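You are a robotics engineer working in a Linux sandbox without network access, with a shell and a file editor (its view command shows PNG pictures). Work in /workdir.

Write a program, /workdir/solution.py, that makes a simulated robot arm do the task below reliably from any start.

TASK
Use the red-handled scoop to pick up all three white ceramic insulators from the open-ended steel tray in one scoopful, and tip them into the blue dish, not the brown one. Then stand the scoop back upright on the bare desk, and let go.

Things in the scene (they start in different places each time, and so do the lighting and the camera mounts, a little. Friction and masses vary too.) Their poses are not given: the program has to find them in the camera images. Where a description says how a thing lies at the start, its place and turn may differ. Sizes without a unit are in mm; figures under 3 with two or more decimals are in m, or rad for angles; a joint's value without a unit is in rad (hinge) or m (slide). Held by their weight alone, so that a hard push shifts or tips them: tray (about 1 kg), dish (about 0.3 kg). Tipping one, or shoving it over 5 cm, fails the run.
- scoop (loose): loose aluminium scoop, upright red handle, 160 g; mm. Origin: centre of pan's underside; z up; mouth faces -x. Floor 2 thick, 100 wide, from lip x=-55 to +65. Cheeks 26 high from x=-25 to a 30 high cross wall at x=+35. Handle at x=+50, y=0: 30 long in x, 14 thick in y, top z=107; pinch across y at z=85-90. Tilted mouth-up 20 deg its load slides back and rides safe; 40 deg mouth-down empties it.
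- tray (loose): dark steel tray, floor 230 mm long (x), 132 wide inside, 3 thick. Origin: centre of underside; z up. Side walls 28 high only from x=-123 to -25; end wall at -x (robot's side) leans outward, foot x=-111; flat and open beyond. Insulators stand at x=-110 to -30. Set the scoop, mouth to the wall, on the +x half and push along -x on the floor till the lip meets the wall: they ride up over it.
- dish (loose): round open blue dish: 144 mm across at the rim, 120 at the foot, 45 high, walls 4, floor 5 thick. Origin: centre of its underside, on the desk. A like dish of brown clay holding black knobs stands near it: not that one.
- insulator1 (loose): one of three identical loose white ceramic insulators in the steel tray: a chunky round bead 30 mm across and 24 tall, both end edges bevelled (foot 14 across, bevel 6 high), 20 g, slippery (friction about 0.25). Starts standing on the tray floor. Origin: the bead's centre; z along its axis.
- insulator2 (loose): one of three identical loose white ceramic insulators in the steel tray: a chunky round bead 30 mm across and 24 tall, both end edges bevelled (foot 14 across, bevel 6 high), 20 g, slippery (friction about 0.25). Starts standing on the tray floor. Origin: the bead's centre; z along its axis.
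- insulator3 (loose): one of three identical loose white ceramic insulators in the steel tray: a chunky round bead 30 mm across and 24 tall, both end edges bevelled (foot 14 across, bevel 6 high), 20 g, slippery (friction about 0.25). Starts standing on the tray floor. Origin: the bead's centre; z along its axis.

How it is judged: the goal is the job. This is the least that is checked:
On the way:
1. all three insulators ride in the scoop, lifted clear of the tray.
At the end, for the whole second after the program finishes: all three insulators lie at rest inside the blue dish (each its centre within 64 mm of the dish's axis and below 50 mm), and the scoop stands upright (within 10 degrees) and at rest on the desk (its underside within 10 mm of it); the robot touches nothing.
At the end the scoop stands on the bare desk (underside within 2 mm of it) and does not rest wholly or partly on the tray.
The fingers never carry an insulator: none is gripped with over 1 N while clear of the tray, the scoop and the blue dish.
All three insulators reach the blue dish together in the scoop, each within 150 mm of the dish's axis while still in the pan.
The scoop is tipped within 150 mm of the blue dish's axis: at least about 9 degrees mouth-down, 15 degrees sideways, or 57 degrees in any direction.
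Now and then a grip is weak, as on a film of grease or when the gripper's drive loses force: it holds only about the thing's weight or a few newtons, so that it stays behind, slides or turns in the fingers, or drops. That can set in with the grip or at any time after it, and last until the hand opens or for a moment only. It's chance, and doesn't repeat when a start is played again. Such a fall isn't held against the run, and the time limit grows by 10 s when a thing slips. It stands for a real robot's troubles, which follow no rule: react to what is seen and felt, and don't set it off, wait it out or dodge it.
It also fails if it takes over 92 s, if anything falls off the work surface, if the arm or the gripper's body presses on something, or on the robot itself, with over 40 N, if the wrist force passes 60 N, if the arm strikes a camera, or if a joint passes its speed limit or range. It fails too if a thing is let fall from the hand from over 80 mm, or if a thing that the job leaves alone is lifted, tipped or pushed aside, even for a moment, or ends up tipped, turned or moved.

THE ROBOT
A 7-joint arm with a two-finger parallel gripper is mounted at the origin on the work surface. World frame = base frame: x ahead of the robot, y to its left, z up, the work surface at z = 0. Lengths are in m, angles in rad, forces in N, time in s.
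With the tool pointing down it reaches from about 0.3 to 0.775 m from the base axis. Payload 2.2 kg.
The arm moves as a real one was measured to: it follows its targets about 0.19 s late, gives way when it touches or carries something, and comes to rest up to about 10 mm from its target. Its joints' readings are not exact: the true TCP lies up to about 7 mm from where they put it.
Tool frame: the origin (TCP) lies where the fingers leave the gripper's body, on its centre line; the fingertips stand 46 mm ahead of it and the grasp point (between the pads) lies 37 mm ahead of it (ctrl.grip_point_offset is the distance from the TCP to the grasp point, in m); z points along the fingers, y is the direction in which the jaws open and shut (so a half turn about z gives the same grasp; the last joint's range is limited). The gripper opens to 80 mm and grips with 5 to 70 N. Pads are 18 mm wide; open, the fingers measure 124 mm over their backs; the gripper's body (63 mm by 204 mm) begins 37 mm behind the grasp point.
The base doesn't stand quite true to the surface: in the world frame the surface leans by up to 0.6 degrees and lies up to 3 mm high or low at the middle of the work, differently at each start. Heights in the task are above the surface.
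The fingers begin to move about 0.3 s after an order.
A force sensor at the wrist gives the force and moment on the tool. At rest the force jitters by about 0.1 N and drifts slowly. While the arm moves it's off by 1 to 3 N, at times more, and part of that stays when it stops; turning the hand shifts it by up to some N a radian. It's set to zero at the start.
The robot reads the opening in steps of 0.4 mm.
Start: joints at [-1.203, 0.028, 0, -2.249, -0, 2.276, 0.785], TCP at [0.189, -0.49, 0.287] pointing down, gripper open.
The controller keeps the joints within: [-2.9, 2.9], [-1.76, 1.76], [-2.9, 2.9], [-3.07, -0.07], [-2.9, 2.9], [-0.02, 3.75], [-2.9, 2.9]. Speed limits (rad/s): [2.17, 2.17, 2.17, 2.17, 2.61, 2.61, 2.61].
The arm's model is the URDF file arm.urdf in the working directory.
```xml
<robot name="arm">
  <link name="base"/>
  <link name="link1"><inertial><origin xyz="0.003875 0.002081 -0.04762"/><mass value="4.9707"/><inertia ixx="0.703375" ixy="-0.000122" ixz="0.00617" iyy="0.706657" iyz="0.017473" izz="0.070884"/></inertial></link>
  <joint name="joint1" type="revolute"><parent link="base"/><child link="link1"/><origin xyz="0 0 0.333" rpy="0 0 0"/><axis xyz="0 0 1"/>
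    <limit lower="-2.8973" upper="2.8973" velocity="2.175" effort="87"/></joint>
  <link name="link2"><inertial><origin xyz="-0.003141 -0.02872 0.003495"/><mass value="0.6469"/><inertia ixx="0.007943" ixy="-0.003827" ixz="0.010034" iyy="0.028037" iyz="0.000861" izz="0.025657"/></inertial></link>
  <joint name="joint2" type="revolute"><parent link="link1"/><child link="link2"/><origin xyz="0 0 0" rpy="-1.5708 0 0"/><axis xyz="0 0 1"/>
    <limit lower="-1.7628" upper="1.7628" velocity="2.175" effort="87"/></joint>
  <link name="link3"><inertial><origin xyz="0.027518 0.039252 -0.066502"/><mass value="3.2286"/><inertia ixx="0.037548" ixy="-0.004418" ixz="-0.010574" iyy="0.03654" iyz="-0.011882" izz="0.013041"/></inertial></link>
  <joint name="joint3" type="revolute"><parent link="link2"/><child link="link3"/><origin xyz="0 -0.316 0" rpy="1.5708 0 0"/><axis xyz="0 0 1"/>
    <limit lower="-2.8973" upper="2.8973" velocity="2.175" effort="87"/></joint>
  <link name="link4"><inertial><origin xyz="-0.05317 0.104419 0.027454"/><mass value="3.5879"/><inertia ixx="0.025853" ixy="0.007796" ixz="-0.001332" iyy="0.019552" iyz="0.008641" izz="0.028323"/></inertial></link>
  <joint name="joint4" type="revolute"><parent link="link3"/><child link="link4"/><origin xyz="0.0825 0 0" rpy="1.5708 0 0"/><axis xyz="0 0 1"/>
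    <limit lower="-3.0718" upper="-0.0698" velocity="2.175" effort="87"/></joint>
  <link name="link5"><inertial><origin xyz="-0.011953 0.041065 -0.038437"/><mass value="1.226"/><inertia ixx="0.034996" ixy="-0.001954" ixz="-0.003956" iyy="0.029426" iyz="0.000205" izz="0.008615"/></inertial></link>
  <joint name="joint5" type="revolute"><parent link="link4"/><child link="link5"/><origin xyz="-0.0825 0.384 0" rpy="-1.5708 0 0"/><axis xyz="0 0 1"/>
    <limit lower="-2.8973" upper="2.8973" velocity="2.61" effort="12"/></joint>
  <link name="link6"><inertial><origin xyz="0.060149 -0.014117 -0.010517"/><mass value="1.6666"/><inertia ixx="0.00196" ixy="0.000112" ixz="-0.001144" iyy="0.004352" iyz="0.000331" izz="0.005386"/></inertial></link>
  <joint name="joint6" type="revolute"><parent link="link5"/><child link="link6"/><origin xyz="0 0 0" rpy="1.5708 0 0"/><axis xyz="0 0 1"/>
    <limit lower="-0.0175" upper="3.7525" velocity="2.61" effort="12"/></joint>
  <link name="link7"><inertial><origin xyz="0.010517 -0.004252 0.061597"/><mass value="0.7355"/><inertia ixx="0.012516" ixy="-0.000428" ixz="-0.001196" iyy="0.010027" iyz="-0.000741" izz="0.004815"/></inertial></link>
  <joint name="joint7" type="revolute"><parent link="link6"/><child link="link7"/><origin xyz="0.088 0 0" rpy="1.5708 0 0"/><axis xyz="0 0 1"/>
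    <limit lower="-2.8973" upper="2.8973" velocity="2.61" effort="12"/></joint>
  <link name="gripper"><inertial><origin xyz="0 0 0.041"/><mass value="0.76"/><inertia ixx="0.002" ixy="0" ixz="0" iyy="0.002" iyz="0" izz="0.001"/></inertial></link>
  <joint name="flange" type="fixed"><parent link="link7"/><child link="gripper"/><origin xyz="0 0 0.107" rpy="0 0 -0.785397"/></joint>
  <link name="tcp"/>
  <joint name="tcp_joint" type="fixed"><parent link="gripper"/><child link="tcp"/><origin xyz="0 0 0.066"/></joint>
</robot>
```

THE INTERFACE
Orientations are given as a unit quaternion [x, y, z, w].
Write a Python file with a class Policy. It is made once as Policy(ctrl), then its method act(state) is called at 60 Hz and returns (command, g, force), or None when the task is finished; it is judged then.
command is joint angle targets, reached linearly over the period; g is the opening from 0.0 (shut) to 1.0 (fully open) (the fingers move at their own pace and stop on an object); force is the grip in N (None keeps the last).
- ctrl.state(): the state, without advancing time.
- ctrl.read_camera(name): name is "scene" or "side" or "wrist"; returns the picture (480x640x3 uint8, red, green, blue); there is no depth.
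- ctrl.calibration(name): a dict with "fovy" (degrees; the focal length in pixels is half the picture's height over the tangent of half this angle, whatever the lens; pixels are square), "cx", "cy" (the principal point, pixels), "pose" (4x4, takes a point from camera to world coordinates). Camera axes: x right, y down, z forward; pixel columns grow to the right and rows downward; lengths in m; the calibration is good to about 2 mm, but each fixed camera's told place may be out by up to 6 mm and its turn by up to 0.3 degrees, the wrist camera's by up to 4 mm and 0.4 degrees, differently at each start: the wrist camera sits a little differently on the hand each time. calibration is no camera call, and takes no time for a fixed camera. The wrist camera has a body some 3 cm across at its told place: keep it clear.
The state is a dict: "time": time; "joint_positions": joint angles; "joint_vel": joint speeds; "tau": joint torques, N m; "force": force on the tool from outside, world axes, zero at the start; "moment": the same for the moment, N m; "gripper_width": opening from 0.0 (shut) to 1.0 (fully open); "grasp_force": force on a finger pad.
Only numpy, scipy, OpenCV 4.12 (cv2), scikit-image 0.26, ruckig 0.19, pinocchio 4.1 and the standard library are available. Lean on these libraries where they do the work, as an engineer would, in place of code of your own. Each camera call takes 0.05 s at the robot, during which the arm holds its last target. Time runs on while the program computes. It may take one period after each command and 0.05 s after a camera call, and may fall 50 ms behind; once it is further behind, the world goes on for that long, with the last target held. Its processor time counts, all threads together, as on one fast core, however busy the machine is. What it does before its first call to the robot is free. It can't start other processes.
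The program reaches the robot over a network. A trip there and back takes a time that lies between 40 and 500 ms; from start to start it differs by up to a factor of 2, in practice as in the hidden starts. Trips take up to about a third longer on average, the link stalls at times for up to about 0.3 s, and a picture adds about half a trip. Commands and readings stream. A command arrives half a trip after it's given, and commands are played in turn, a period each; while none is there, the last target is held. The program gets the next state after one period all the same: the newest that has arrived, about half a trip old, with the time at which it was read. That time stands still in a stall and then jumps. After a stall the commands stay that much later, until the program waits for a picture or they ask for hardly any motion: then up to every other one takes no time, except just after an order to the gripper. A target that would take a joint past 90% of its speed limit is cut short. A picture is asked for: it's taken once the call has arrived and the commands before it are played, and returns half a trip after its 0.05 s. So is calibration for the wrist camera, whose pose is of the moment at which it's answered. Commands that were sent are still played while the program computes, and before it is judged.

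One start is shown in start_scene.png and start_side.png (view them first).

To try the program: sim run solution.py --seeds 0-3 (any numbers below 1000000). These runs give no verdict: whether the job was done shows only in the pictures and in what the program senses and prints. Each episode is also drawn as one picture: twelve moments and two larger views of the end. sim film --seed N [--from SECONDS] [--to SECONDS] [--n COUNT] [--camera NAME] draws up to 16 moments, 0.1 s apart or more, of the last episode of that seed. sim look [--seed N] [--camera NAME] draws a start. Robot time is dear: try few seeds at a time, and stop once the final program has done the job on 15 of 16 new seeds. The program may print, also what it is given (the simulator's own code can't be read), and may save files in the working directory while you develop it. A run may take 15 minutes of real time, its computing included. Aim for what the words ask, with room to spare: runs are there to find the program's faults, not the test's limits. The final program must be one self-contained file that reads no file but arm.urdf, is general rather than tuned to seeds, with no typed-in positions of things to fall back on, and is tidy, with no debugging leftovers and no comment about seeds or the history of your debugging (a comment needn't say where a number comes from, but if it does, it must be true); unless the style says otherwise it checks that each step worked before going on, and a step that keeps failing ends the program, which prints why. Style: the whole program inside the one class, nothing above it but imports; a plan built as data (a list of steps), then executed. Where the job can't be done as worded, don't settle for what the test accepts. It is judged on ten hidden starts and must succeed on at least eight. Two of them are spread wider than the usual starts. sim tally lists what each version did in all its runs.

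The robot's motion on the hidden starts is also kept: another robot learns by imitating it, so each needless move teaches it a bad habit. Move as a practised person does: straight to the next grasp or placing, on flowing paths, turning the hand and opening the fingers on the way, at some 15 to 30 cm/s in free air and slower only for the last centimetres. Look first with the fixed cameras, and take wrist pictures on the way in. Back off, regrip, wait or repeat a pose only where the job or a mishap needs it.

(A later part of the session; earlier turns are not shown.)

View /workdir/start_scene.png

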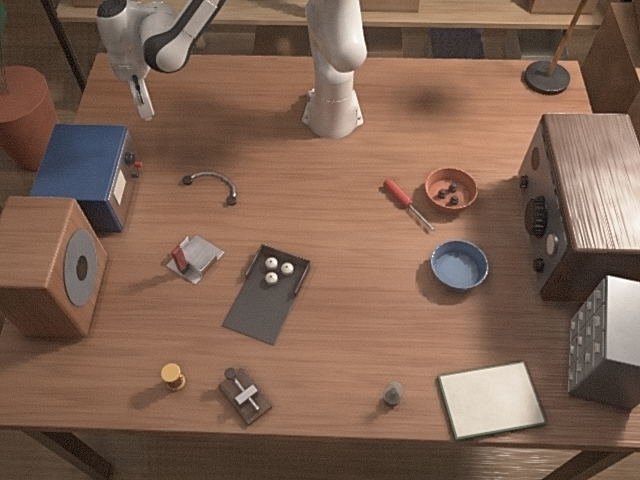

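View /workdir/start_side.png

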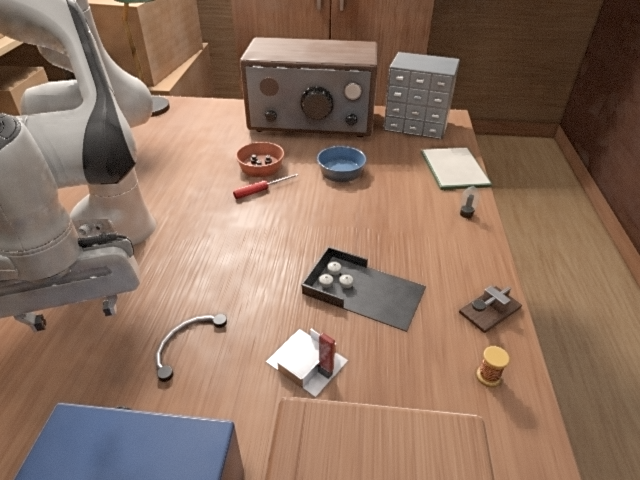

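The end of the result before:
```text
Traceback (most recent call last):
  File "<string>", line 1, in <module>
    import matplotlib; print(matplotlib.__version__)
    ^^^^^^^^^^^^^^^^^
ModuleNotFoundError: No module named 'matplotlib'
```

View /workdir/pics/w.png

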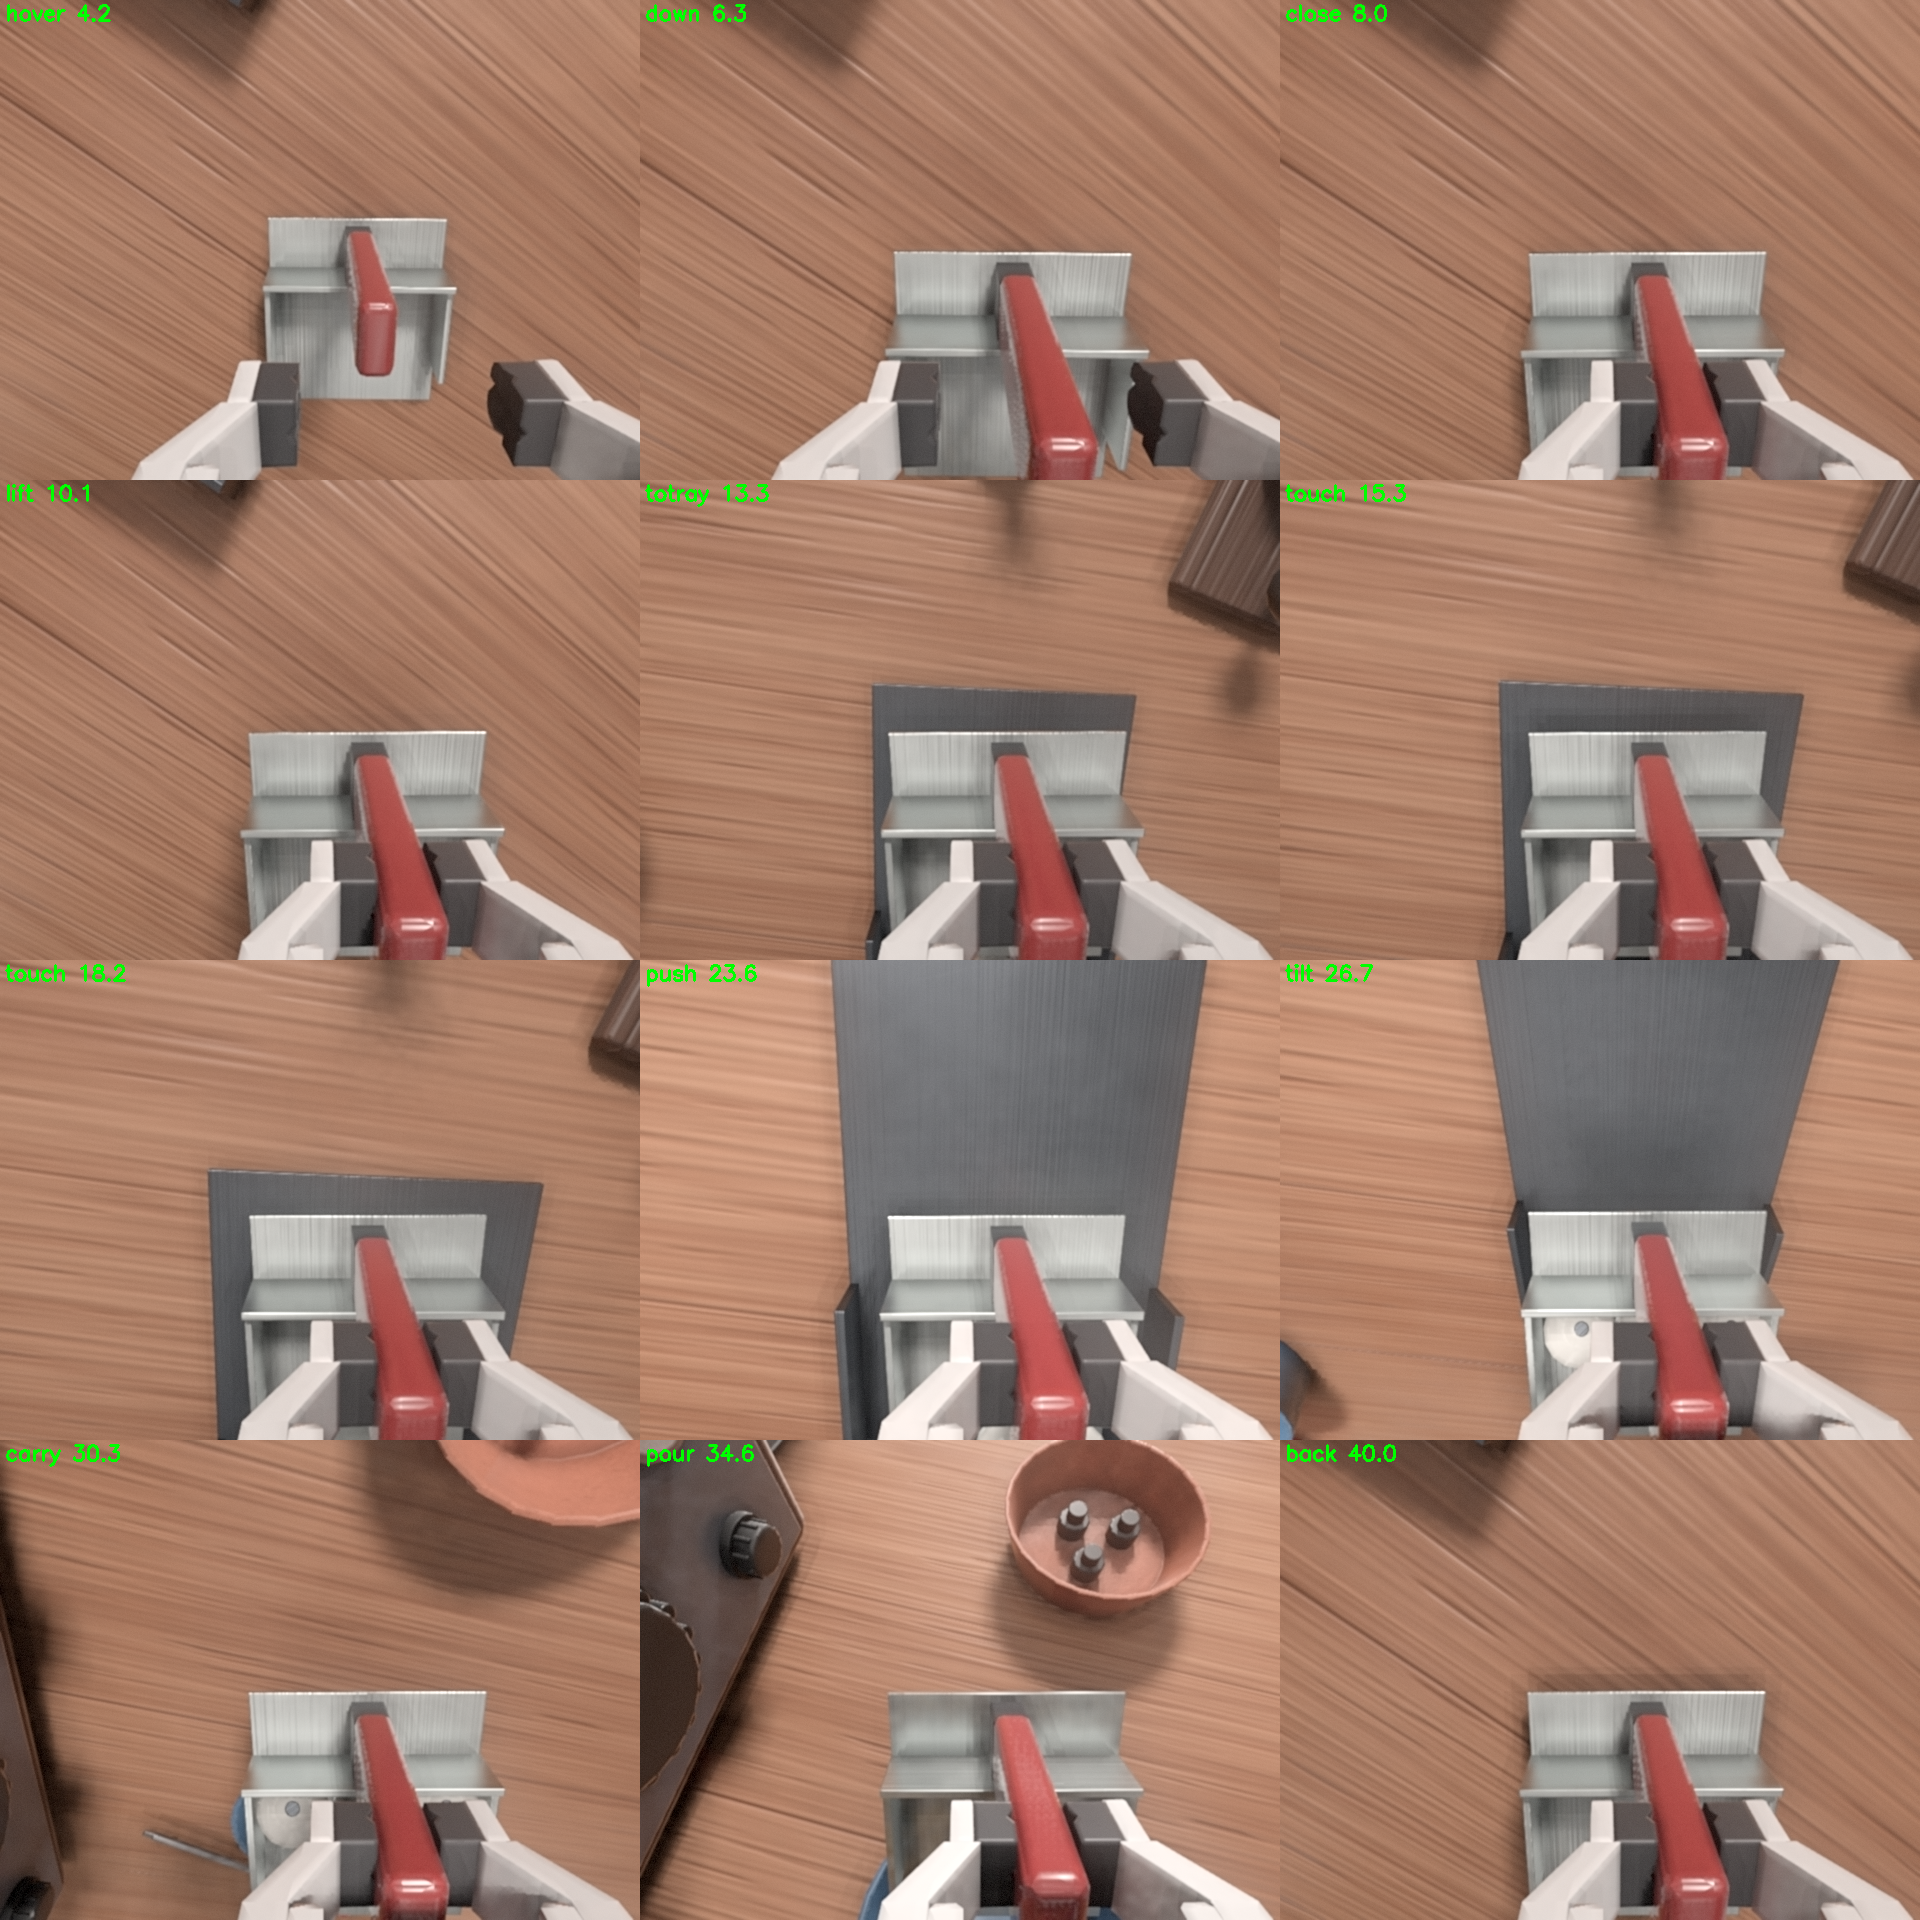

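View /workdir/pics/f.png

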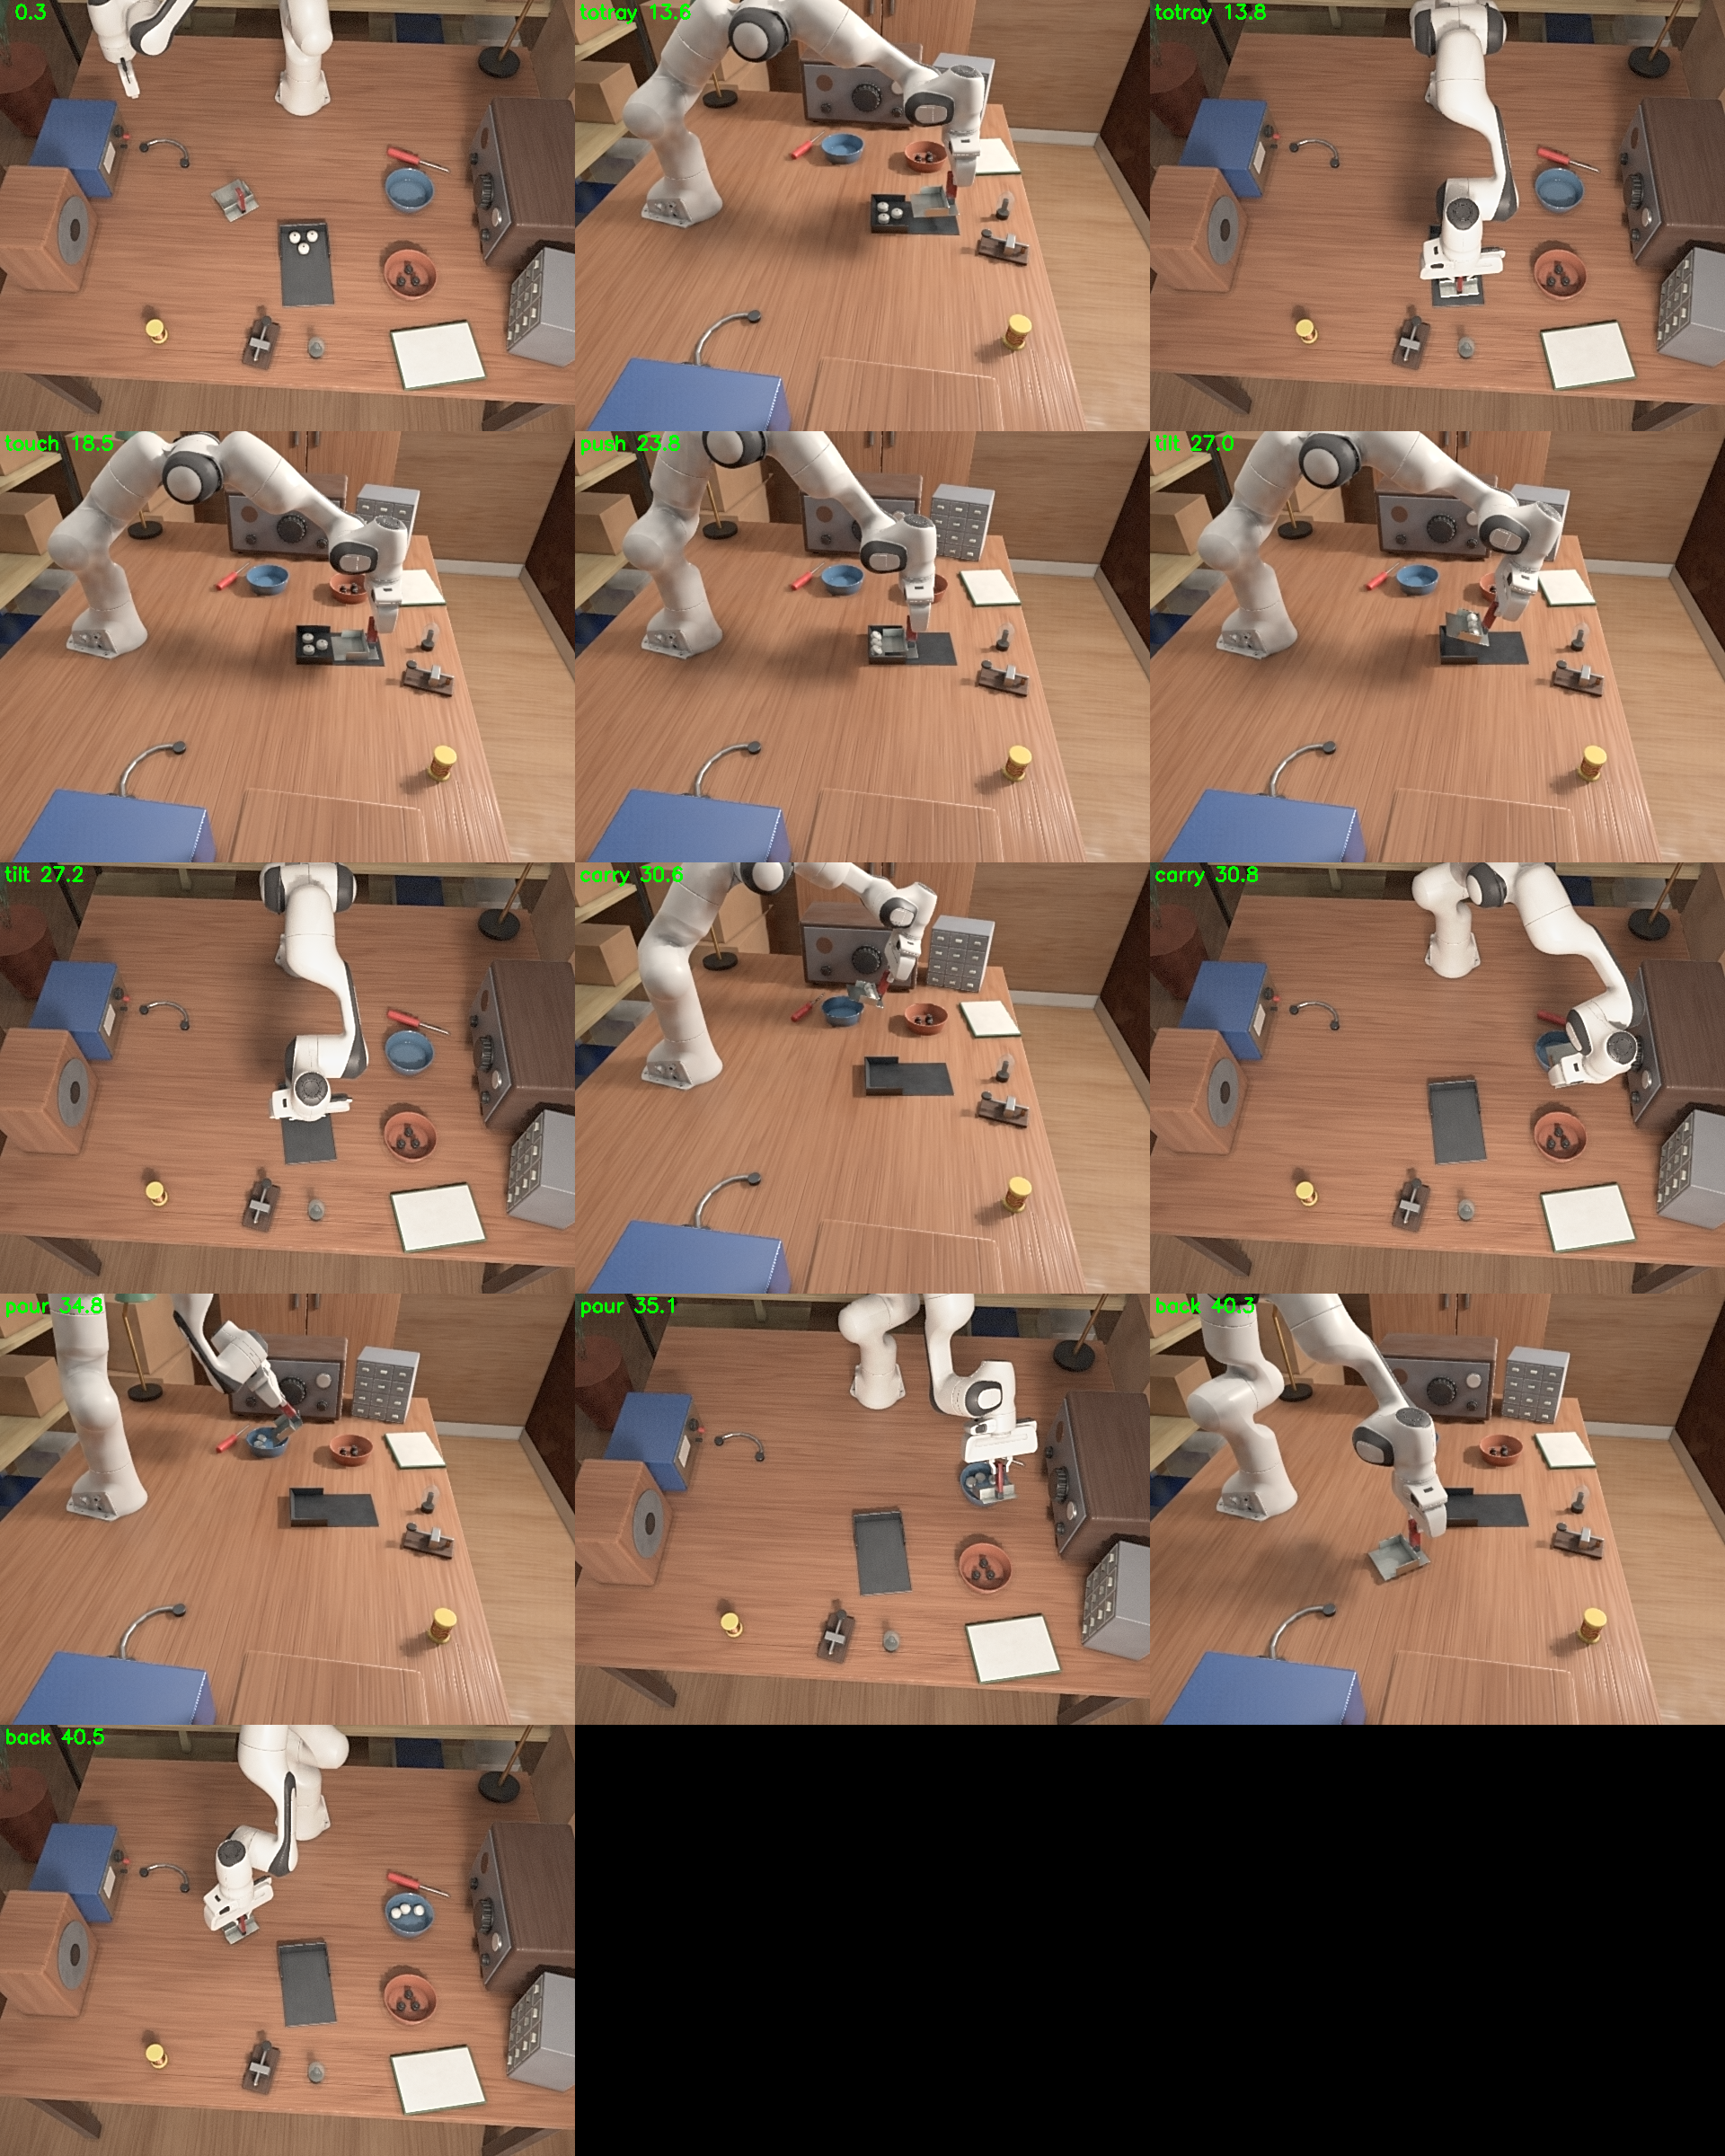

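```bash
cd /workdir; cat > dev/plot.py <<'E'
import pickle,sys,cv2,numpy as np
log,pics,info=pickle.load(open(sys.argv[1],'rb'))
t=np.array([l['time'] for l in log]);A=lambda k:np.array([l[k] for l in log])
t0,t1=(float(sys.argv[2]),float(sys.argv[3])) if len(sys.argv)>2 else (0,t[-1])
W=1800;H=230;cols=[(0,0,255),(0,150,0),(255,0,0),(0,170,220),(200,0,200),(0,0,0),(200,200,0)]
def panel(name,Y,lim=None):
    im=np.full((H,W,3),255,np.uint8);m=(t>=t0)&(t<=t1);lo,hi=lim or (Y[m].min(),Y[m].max()+1e-9)
    X=lambda a:(50+(a-t0)/(t1-t0)*(W-60));f=lambda y:H-8-(y-lo)/(hi-lo)*(H-16)
    st=10**np.floor(np.log10((hi-lo)/2.5));st*=(1 if (hi-lo)/st<12 else 2)
    for y in np.arange(np.ceil(lo/st)*st,hi,st):
        cv2.line(im,(50,int(f(y))),(W,int(f(y))),(220,220,220));cv2.putText(im,'%.3g'%round(y,6),(0,int(f(y))+4),0,.4,(0,0,0))
    for s in range(int(t0),int(t1)+1): cv2.line(im,(int(X(s)),0),(int(X(s)),H),(235,235,235));cv2.putText(im,str(s),(int(X(s)),H-2),0,.35,(0,0,0))
    for i in range(1,len(t)):
        if log[i]['tag']!=log[i-1]['tag']: cv2.line(im,(int(X(t[i])),0),(int(X(t[i])),H),(120,120,120));cv2.putText(im,log[i]['tag'],(int(X(t[i])),25),0,.4,(0,0,0))
    for j in range(Y.shape[1]): cv2.polylines(im,[np.c_[X(t[m]),f(Y[m,j])].astype(np.int32)],False,cols[j],1,cv2.LINE_AA)
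    cv2.putText(im,name,(55,12),0,.5,(0,0,0));return im
k=int(info.get('lag',21));idx=np.maximum(np.arange(len(t))-k,0)
e=(A('now')-A('ref')[idx])*[1000,1000,1000,573,573]
yaw=A('ref')[:,3];c,s=np.cos(yaw),np.sin(yaw)
rot=lambda v:np.c_[c*v[:,0]+s*v[:,1],-s*v[:,0]+c*v[:,1],v[:,2]]
e[:,:3]=rot(e[:,:3])
v=np.linalg.norm(np.diff(A('ref')[:,:3],axis=0,prepend=A('ref')[:1,:3]),axis=1)*60
cv2.imwrite('pics/p.png',np.vstack([panel('pose err mm, .1deg (x y z yaw pitch)',e,(-22,22)),panel('q err mrad',(A('joint_positions')-A('q')[idx])*1000,(-25,25)),panel('force (scoop yaw frame)',rot(A('force'))),panel('moment',rot(A('moment'))),panel('qd',A('joint_vel')),panel('width mm, grasp N, speed cm/s, z mm',np.c_[A('gripper_width')*80,A('grasp_force'),v*100,A('now')[:,2]*1000],(-5,110))]))
E
python dev/plot.py logs/e000.pkl
```

View /workdir/pics/p.png

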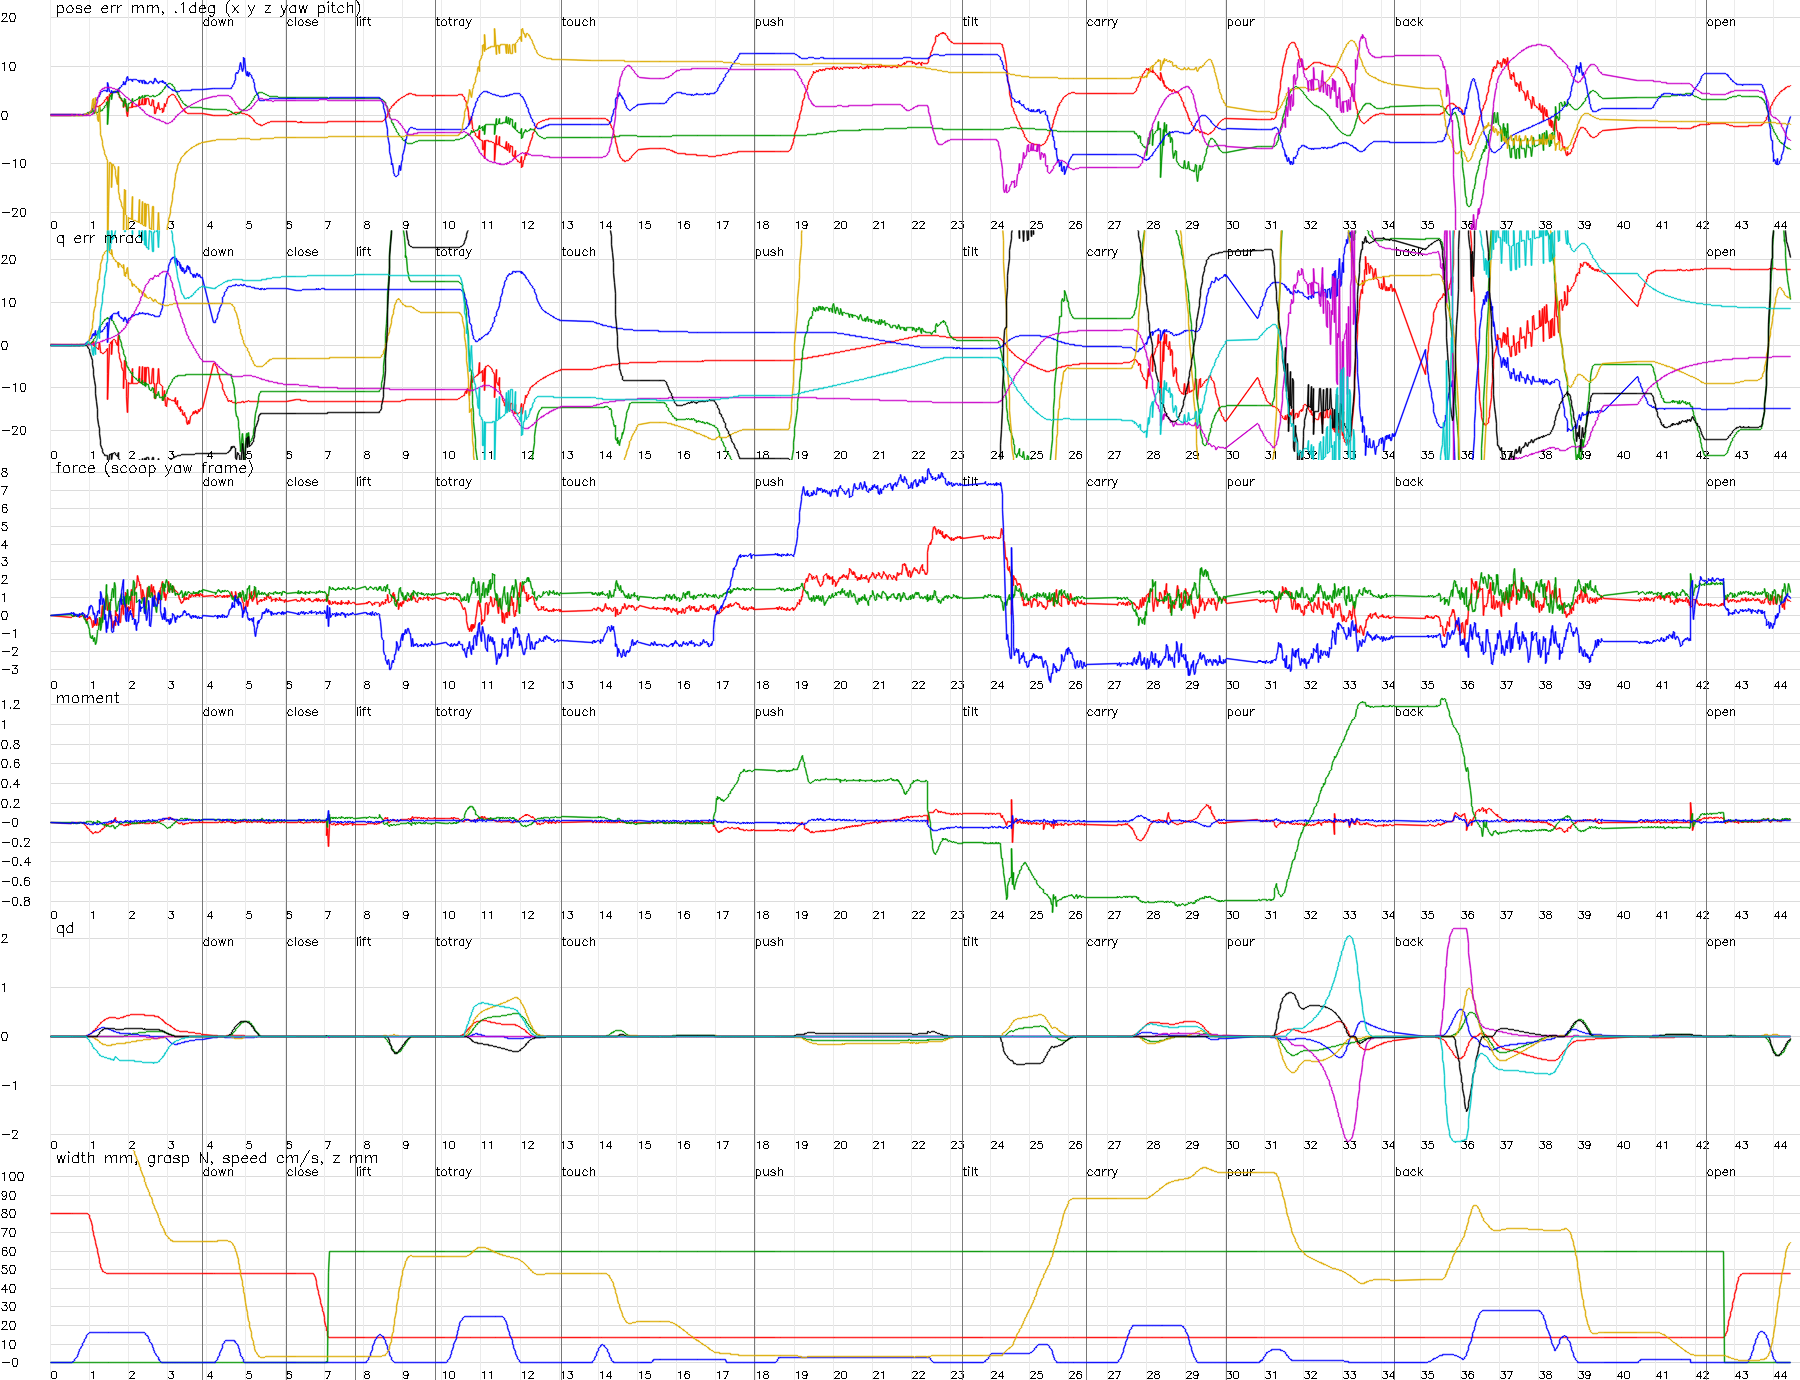

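```bash
cd /workdir; cat > dev/ident.py <<'E'
import pickle,sys,numpy as np,pinocchio as pin
np.set_printoptions(precision=4,suppress=True,linewidth=200)
log,pics,info=pickle.load(open(sys.argv[1],'rb'))
A=lambda k:np.array([l[k] for l in log]);t=A('time');q=A('joint_positions');qd=A('joint_vel');qc=A('q');tag=A('tag')
n=len(t);clock=np.arange(n)/60.
cuts=[0]+sorted({int(np.searchsorted(t,p['t']-1e-6)) for p in pics})+[n]
for a,b in zip(cuts,cuts[1:]):
    if b>a+5: clock[a:b]+=np.percentile((t-clock)[a+3:b],80)
clock=np.maximum.accumulate(clock)
free=~np.isin(tag,['push','close'])&(np.abs(A('force')[:,2]+1)<2.2)
m=pin.buildModelFromUrdf('arm.urdf');da=m.createData();fid=m.getFrameId('tcp')
held=A('grasp_force')>5
Jz=np.array([pin.computeFrameJacobian(m,da,x,fid,pin.LOCAL_WORLD_ALIGNED)[2] for x in q])*held[:,None]*1.6
for d in (0.1,0.15,0.2,0.25):
  print('delay',d)
  for j in range(7):
    e=np.interp(t-d,clock,qc[:,j])-q[:,j];k=free&(np.abs(qd[:,j])>0.015)&(np.abs(qd[:,j])<1)
    X=np.c_[qd[:,j],np.sign(qd[:,j]),np.ones(n),Jz[:,j]*(j in(1,3))][k];c=np.linalg.lstsq(X,e[k],rcond=None)[0]
    print(j+1,c,'rms %.4f'%np.std(X@c-e[k]),k.sum())
# moment model
R=[]
for x in q: pin.framesForwardKinematics(m,da,x);R.append(da.oMf[fid].rotation.copy())
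R=np.array(R);M=A('moment');F=A('force')
for tt in (0.2,4,6,7.8,10,13,15.2,18,23.5,26.3,30,34,39.5,43.3):
    i=np.searchsorted(t,tt);print(tt,tag[i],'g_tool',R[i].T@[0,0,-1],'M',R[i].T@M[i-5:i].mean(0),'F',F[i-5:i].mean(0))
print(np.diff(t)[100:160])
E
python dev/ident.py logs/e000.pkl
```

```bash
cd /workdir; cat > dev/kin.py <<'E'
import sys;sys.path.insert(0,'dev')
import numpy as np,exp1,pinocchio as pin
np.set_printoptions(precision=2,suppress=True,linewidth=200)
s=exp1.Policy(None)
def hand(lean):
    H=np.eye(4);H[:3,:3]=pin.exp3(np.array([0,-lean,0.]))@np.diag([1.,-1,-1]);H[:3,3]=np.array([.105,0,.087])-0.0374*H[:3,2];return H
for lean in (0,.25):
 for D in ((.32,.33),(.40,.14),(.45,.38),(.57,.4),(.67,.24)):
  for rel in (0,-45,-60,-75,-90):
    yaw=np.arctan2(D[1],D[0])+np.radians(rel);H=hand(lean)
    W=[np.r_[.5,0,.1,0,.35],np.r_[D[0]+.025*np.cos(yaw),D[1]+.025*np.sin(yaw),.1,yaw,.35]];W.append(W[1]+[0,0,-.055,0,-1.05-.05])
    q=np.array([0,.3,0,-2,0,2.3,.785]);Q=[]
    for _ in range(20):q=s.ik(s.frame(W[0])@H,q)
    for a,b in zip(W,W[1:]):
        for u in np.linspace(0,1,60): q=s.ik(s.frame(a+(b-a)*u)@H,q);Q.append(q)
    Q=np.array(Q);print(lean,D,rel,'max dq/dpitch %.1f'%(np.abs(np.diff(Q[60:],axis=0)).max()/(1.1/59)),'travel %.1f'%np.abs(np.diff(Q,axis=0)).sum(),'arrive',Q[59],'end',Q[-1])
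E
python dev/kin.py
```

```text
delay 0.1
1 [ 0.213   0.0185 -0.002   0.    ] rms 0.0167 858
2 [ 0.2567  0.0232 -0.0045  0.0005] rms 0.0282 965
3 [0.2445 0.0078 0.0003 0.    ] rms 0.0233 769
4 [ 0.2882  0.0197  0.0049 -0.0128] rms 0.0370 781
5 [0.2747 0.0194 0.0042 0.    ] rms 0.0417 334
6 [ 0.2297  0.0257 -0.0059  0.    ] rms 0.0283 869
7 [ 0.2546  0.0189 -0.0024  0.    ] rms 0.0391 622
delay 0.15
1 [ 0.1739  0.0167 -0.002   0.    ] rms 0.0122 858
2 [ 0.2315  0.0209 -0.0054 -0.0007] rms 0.0216 965
3 [0.2267 0.0051 0.0002 0.    ] rms 0.0184 769
4 [ 0.253   0.0176  0.0033 -0.0098] rms 0.0271 781
5 [0.2059 0.0202 0.0033 0.    ] rms 0.0233 334
6 [ 0.1872  0.0258 -0.0061  0.    ] rms 0.0202 869
7 [ 0.2077  0.0167 -0.0018  0.    ] rms 0.0236 622
delay 0.2
1 [ 0.1311  0.0155 -0.002   0.    ] rms 0.0094 858
2 [ 0.2016  0.0187 -0.006  -0.0016] rms 0.0156 965
3 [0.1984 0.0033 0.0001 0.    ] rms 0.0147 769
4 [ 0.2137  0.0158  0.002  -0.0073] rms 0.0187 781
5 [0.1463 0.0204 0.0028 0.    ] rms 0.0095 334
6 [ 0.1416  0.0259 -0.0062  0.    ] rms 0.0131 869
7 [ 0.1601  0.0152 -0.0013  0.    ] rms 0.0118 622
delay 0.25
1 [ 0.085   0.0147 -0.0019  0.    ] rms 0.0084 858
2 [ 0.1663  0.0168 -0.0064 -0.0023] rms 0.0107 965
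3 [0.1601 0.0022 0.0001 0.    ] rms 0.0127 769
4 [ 0.1704  0.0143  0.001  -0.0052] rms 0.0128 781
5 [0.0943 0.0202 0.0027 0.    ] rms 0.0036 334
6 [ 0.093   0.026  -0.0062  0.    ] rms 0.0082 869
7 [ 0.1119  0.0142 -0.001   0.    ] rms 0.0058 622
0.2 hover g_tool [-0.002  0.     1.   ] M [nan nan nan] F [nan nan nan]
4 down g_tool [0.0067 0.0061 1.    ] M [ 0.0058 -0.0283 -0.0293] F [ 0.1374  1.7794 -0.0901]
6 down g_tool [0.0052 0.0065 1.    ] M [ 0.0034 -0.0255 -0.0246] F [-0.1215  1.5684  0.1525]
7.8 lift g_tool [0.0052 0.0059 1.    ] M [-0.0151 -0.0497 -0.0076] F [-0.3133  1.647   0.1058]
10 totray g_tool [-0.0063 -0.0149  0.9999] M [ 0.045   0.0056 -0.0227] F [ 0.0976  1.5302 -1.6059]
13 totray g_tool [-0.05   -0.009   0.9987] M [ 0.0081 -0.0561 -0.0192] F [ 0.1944  1.2498 -1.395 ]
15.2 touch g_tool [-0.0217 -0.0071  0.9997] M [ 0.0028  0.0098 -0.0219] F [ 0.3818  1.0513 -1.4452]
18 push g_tool [-0.0186 -0.0067  0.9998] M [-0.0655 -0.5313 -0.0031] F [0.2582 1.5444 3.3833]
23.5 tilt g_tool [-0.0438 -0.0088  0.999 ] M [0.0857 0.2095 0.0532] F [4.2276 1.4338 7.315 ]
26.3 tilt g_tool [0.3242 0.0077 0.946 ] M [-0.027   0.7573 -0.016 ] F [ 0.6565  1.0624 -2.7336]
30 carry g_tool [ 0.3316 -0.008   0.9434] M [-0.0141  0.7997 -0.0171] F [ 0.6828  1.109  -2.6026]
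34 pour g_tool [-0.6267  0.0008  0.7793] M [-0.0008 -1.1849 -0.022 ] F [-0.2628  1.0077 -1.2423]
39.5 back g_tool [0.0169 0.0045 0.9998] M [ 0.0225  0.0437 -0.019 ] F [-0.1607  1.6857 -1.6903]
43.3 open g_tool [0.0088 0.0033 1.    ] M [ 0.0076 -0.0152 -0.0248] F [-0.0549  1.5734  0.3046]
[0.0167 0.0166 0.0167 0.025  0.0083 0.0167 0.0167 0.0166 0.025  0.0084 0.0166 0.0167 0.025  0.0167 0.0083 0.025  0.0167 0.0166 0.0167 0.0083 0.0167 0.0167 0.0166 0.025  0.0167 0.0167 0.0083 0.0167
 0.0083 0.0167 0.025  0.0166 0.025  0.0167 0.0083 0.0167 0.0167 0.0166 0.0167 0.0167 0.0083 0.0167 0.025  0.0166 0.0084 0.0166 0.0167 0.025  0.0167 0.0166 0.0167 0.0167 0.0166 0.0167 0.0167 0.0166
 0.0167 0.0167 0.0166 0.025 ]
/workdir/dev/ident.py:25: RuntimeWarning: Mean of empty slice.
  i=np.searchsorted(t,tt);print(tt,tag[i],'g_tool',R[i].T@[0,0,-1],'M',R[i].T@M[i-5:i].mean(0),'F',F[i-5:i].mean(0))
numpy/_core/_methods.py:136: RuntimeWarning: invalid value encountered in divide
  ret = um.true_divide(
```

```text
0 (0.32, 0.33) 0 max dq/dpitch 2.1 travel 5.9 arrive [ 0.67  0.62  0.15 -1.62 -0.09  1.88  0.84] end [ 0.85  0.16 -0.06 -2.77 -0.02  3.68  0.8 ]
0 (0.32, 0.33) -45 max dq/dpitch 3.0 travel 8.1 arrive [ 0.47  0.49  0.1  -1.84  0.15  2.02  1.25] end [ 0.82  0.02 -0.04 -2.55 -1.6   2.65  3.  ]
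0 (0.32, 0.33) -60 max dq/dpitch 2.3 travel 7.8 arrive [ 0.41  0.4   0.09 -1.99  0.23  2.12  1.38] end [ 0.82  0.02  0.03 -2.54 -1.34  2.47  3.03]
0 (0.32, 0.33) -75 max dq/dpitch 1.9 travel 7.8 arrive [ 0.35  0.3   0.08 -2.16  0.32  2.22  1.5 ] end [ 0.82  0.05  0.08 -2.49 -1.13  2.3   3.09]
0 (0.32, 0.33) -90 max dq/dpitch 1.8 travel 8.1 arrive [ 0.31  0.19  0.08 -2.34  0.43  2.33  1.62] end [ 0.81  0.09  0.12 -2.42 -0.94  2.13  3.17]
0 (0.4, 0.14) 0 max dq/dpitch 2.1 travel 4.6 arrive [ 0.28  0.51  0.07 -1.79 -0.03  1.95  0.81] end [ 0.36  0.1  -0.03 -2.88 -0.    3.73  0.79]
0 (0.4, 0.14) -45 max dq/dpitch 3.1 travel 7.7 arrive [ 0.08  0.39  0.01 -1.99  0.2   2.07  1.2 ] end [ 0.28 -0.07  0.04 -2.66 -1.63  2.65  3.04]
0 (0.4, 0.14) -60 max dq/dpitch 2.3 travel 7.5 arrive [ 0.02  0.31 -0.01 -2.12  0.28  2.15  1.32] end [ 0.29 -0.07  0.1  -2.64 -1.36  2.48  3.05]
0 (0.4, 0.14) -75 max dq/dpitch 2.0 travel 7.6 arrive [-0.03  0.22 -0.02 -2.28  0.36  2.24  1.44] end [ 0.29 -0.04  0.15 -2.6  -1.13  2.31  3.11]
0 (0.4, 0.14) -90 max dq/dpitch 1.8 travel 8.1 arrive [-0.06  0.11 -0.03 -2.44  0.46  2.35  1.57] end [ 0.29  0.    0.19 -2.54 -0.94  2.15  3.19]
0 (0.45, 0.38) 0 max dq/dpitch 12.9 travel 9.2 arrive [ 0.7   1.14  0.   -0.69 -0.    1.48  0.79] end [ 0.7   2.52  0.    1.41 -0.    1.86  0.79]
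0 (0.45, 0.38) -45 max dq/dpitch 2.8 travel 8.7 arrive [ 0.45  0.91  0.07 -1.12  0.14  1.73  1.33] end [ 1.06  0.34 -0.39 -2.16 -1.3   2.74  2.76]
0 (0.45, 0.38) -60 max dq/dpitch 2.0 travel 7.3 arrive [ 0.4   0.76  0.06 -1.39  0.22  1.89  1.48] end [ 0.98  0.33 -0.25 -2.13 -1.14  2.5   2.83]
0 (0.45, 0.38) -75 max dq/dpitch 1.6 travel 6.6 arrive [ 0.36  0.61  0.05 -1.65  0.3   2.05  1.62] end [ 0.94  0.36 -0.17 -2.07 -0.98  2.29  2.91]
0 (0.45, 0.38) -90 max dq/dpitch 1.4 travel 6.8 arrive [ 0.33  0.48  0.04 -1.89  0.39  2.21  1.76] end [ 0.92  0.4  -0.11 -1.98 -0.84  2.09  3.01]
0 (0.57, 0.4) 0 max dq/dpitch 6837.1 travel 2521.8 arrive [ 25.49  19.48  15.27 -17.43  -0.07   8.95 -57.68] end [ -11.95   88.75   18.83  -13.84   53.44   60.03 -115.48]
0 (0.57, 0.4) -45 max dq/dpitch 783.0 travel 930.6 arrive [ 45.1   47.68 -25.6  -20.31 -50.55   7.65  78.81] end [ 42.09  10.85 -14.22 -11.66 -58.39  14.79  95.7 ]
0 (0.57, 0.4) -60 max dq/dpitch 72.3 travel 42.2 arrive [ 0.1   0.38  0.26 -2.15  0.06  2.27  1.6 ] end [ 0.65  2.09 -0.2   0.86 -0.52  1.54  1.9 ]
0 (0.57, 0.4) -75 max dq/dpitch 1.5 travel 7.3 arrive [ 0.32  1.02  0.03 -0.93  0.28  1.76  1.74] end [ 0.92  0.65 -0.27 -1.65 -0.77  2.25  2.7 ]
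0 (0.57, 0.4) -90 max dq/dpitch 1.1 travel 6.0 arrive [ 0.31  0.78  0.01 -1.38  0.36  2.02  1.88] end [ 0.88  0.7  -0.21 -1.52 -0.69  2.01  2.82]
0 (0.67, 0.24) 0 max dq/dpitch 1685.3 travel 1809.5 arrive [118.21   7.33 -97.6   15.65 -18.08 -32.14 -13.11] end [  74.69   20.97  -29.58  -33.24 -103.01  -54.71  -61.45]
0 (0.67, 0.24) -45 max dq/dpitch 2053.8 travel 1173.4 arrive [ 75.41 -54.92   2.18 -50.51 -14.47  20.04  14.05] end [  65.79  -44.71   10.1  -108.5    29.88   46.28   -9.97]
0 (0.67, 0.24) -60 max dq/dpitch 2021.0 travel 1691.5 arrive [-45.23 -52.7   17.29 -54.97 -18.6  -17.23 -43.21] end [-81.4  -55.4  -21.66 -30.64 -73.39 -35.66 -98.18]
0 (0.67, 0.24) -75 max dq/dpitch 2.8 travel 7.7 arrive [ 0.07  1.15 -0.   -0.7   0.3   1.66  1.76] end [ 0.65  0.69 -0.29 -1.58 -0.74  2.24  2.67]
0 (0.67, 0.24) -90 max dq/dpitch 1.1 travel 6.2 arrive [ 0.07  0.83 -0.03 -1.28  0.39  1.98  1.88] end [ 0.62  0.75 -0.23 -1.44 -0.66  1.99  2.79]
0.25 (0.32, 0.33) 0 max dq/dpitch 2.1 travel 5.7 arrive [ 0.65  0.48  0.16 -1.89 -0.1   2.25  0.85] end [ 0.86  0.35 -0.06 -2.77 -0.01  4.12  0.81]
0.25 (0.32, 0.33) -45 max dq/dpitch 3.1 travel 8.2 arrive [ 0.51  0.38  0.1  -2.04  0.03  2.34  1.35] end [ 0.9   0.04 -0.01 -2.58 -1.87  2.4   3.32]
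0.25 (0.32, 0.33) -60 max dq/dpitch 2.3 travel 7.6 arrive [ 0.46  0.31  0.08 -2.15  0.07  2.39  1.52] end [ 0.91  0.07  0.05 -2.54 -1.56  2.24  3.28]
0.25 (0.32, 0.33) -75 max dq/dpitch 1.9 travel 7.3 arrive [ 0.43  0.23  0.07 -2.28  0.11  2.45  1.7 ] end [ 0.92  0.12  0.09 -2.47 -1.3   2.07  3.29]
0.25 (0.32, 0.33) -90 max dq/dpitch 1.8 travel 7.5 arrive [ 0.4   0.14  0.06 -2.42  0.15  2.52  1.89] end [ 0.92  0.19  0.11 -2.37 -1.07  1.91  3.32]
0.25 (0.4, 0.14) 0 max dq/dpitch 2.2 travel 4.4 arrive [ 0.27  0.38  0.07 -2.03 -0.04  2.31  0.81] end [ 0.36  0.32 -0.02 -2.87 -0.    4.19  0.79]
0.25 (0.4, 0.14) -45 max dq/dpitch 3.2 travel 7.8 arrive [ 0.13  0.29 -0.   -2.18  0.08  2.38  1.3 ] end [ 0.4  -0.05  0.04 -2.69 -1.88  2.39  3.35]
0.25 (0.4, 0.14) -60 max dq/dpitch 2.5 travel 7.4 arrive [ 0.09  0.23 -0.02 -2.28  0.12  2.43  1.47] end [ 0.41 -0.01  0.1  -2.65 -1.56  2.23  3.31]
0.25 (0.4, 0.14) -75 max dq/dpitch 2.1 travel 7.2 arrive [ 0.05  0.15 -0.04 -2.4   0.15  2.49  1.65] end [ 0.42  0.04  0.14 -2.58 -1.29  2.07  3.32]
0.25 (0.4, 0.14) -90 max dq/dpitch 1.9 travel 7.4 arrive [ 0.02  0.06 -0.05 -2.54  0.17  2.55  1.85] end [ 0.42  0.11  0.17 -2.48 -1.07  1.92  3.36]
0.25 (0.45, 0.38) 0 max dq/dpitch 2.1 travel 6.4 arrive [ 0.63  0.89  0.11 -1.16 -0.09  1.95  0.83] end [ 0.75  0.51 -0.06 -2.37 -0.03  3.88  0.83]
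0.25 (0.45, 0.38) -45 max dq/dpitch 2.8 travel 8.8 arrive [ 0.49  0.73  0.05 -1.44  0.03  2.09  1.39] end [ 1.08  0.35 -0.35 -2.17 -1.72  2.54  3.18]
0.25 (0.45, 0.38) -60 max dq/dpitch 2.0 travel 7.3 arrive [ 0.46  0.64  0.04 -1.61  0.06  2.18  1.58] end [ 1.02  0.36 -0.21 -2.13 -1.44  2.32  3.12]
0.25 (0.45, 0.38) -75 max dq/dpitch 1.5 travel 6.3 arrive [ 0.44  0.54  0.02 -1.79  0.1   2.27  1.78] end [ 0.99  0.41 -0.14 -2.05 -1.21  2.1   3.12]
0.25 (0.45, 0.38) -90 max dq/dpitch 1.4 travel 6.2 arrive [ 0.42  0.43  0.   -1.97  0.14  2.37  1.98] end [ 0.97  0.48 -0.09 -1.93 -1.01  1.9   3.15]
0.25 (0.57, 0.4) 0 max dq/dpitch 2321.8 travel 1566.1 arrive [-0.08  9.01  0.27 12.6   0.13 -3.68  0.79] end [-14.72  18.18  -9.79  61.2   27.86 -28.41  23.43]
0.25 (0.57, 0.4) -45 max dq/dpitch 61.5 travel 21.2 arrive [ 0.41  0.74  0.06 -1.45  0.    2.11  1.43] end [ 0.62  2.26 -0.2   0.98 -0.66  1.89  1.77]
0.25 (0.57, 0.4) -60 max dq/dpitch 2.8 travel 9.2 arrive [ 0.42  1.11  0.01 -0.78  0.07  1.82  1.63] end [ 1.02  0.64 -0.37 -1.75 -1.2   2.4   2.89]
0.25 (0.57, 0.4) -75 max dq/dpitch 1.3 travel 7.0 arrive [ 0.4   0.88 -0.01 -1.19  0.11  2.02  1.83] end [ 0.96  0.69 -0.26 -1.63 -1.04  2.12  2.91]
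0.25 (0.57, 0.4) -90 max dq/dpitch 1.1 travel 6.0 arrive [ 0.4   0.72 -0.03 -1.48  0.14  2.17  2.04] end [ 0.92  0.77 -0.2  -1.46 -0.89  1.86  2.95]
0.25 (0.67, 0.24) 0 max dq/dpitch 5968.2 travel 1246.8 arrive [  9.47 -31.84  -9.08 -64.91 -12.86  27.48   7.26] end [236.45 -82.56  14.97  42.15 -50.87 -15.12   8.04]
0.25 (0.67, 0.24) -45 max dq/dpitch 144.9 travel 54.4 arrive [ 0.15  0.92  0.07 -1.17 -0.    2.01  1.44] end [ 0.35  2.22 -0.21  0.92 -0.65  1.9   1.78]
0.25 (0.67, 0.24) -60 max dq/dpitch 17.9 travel 11.0 arrive [ 0.15  1.3   0.05 -0.42  0.03  1.66  1.65] end [ 0.4   2.13 -0.24  0.83 -0.74  1.67  1.99]
0.25 (0.67, 0.24) -75 max dq/dpitch 1.2 travel 7.2 arrive [ 0.16  0.95 -0.05 -1.06  0.14  1.96  1.82] end [ 0.7   0.74 -0.29 -1.56 -1.    2.12  2.87]
0.25 (0.67, 0.24) -90 max dq/dpitch 1.1 travel 6.0 arrive [ 0.17  0.77 -0.08 -1.38  0.18  2.13  2.03] end [ 0.66  0.83 -0.22 -1.38 -0.87  1.85  2.91]
```

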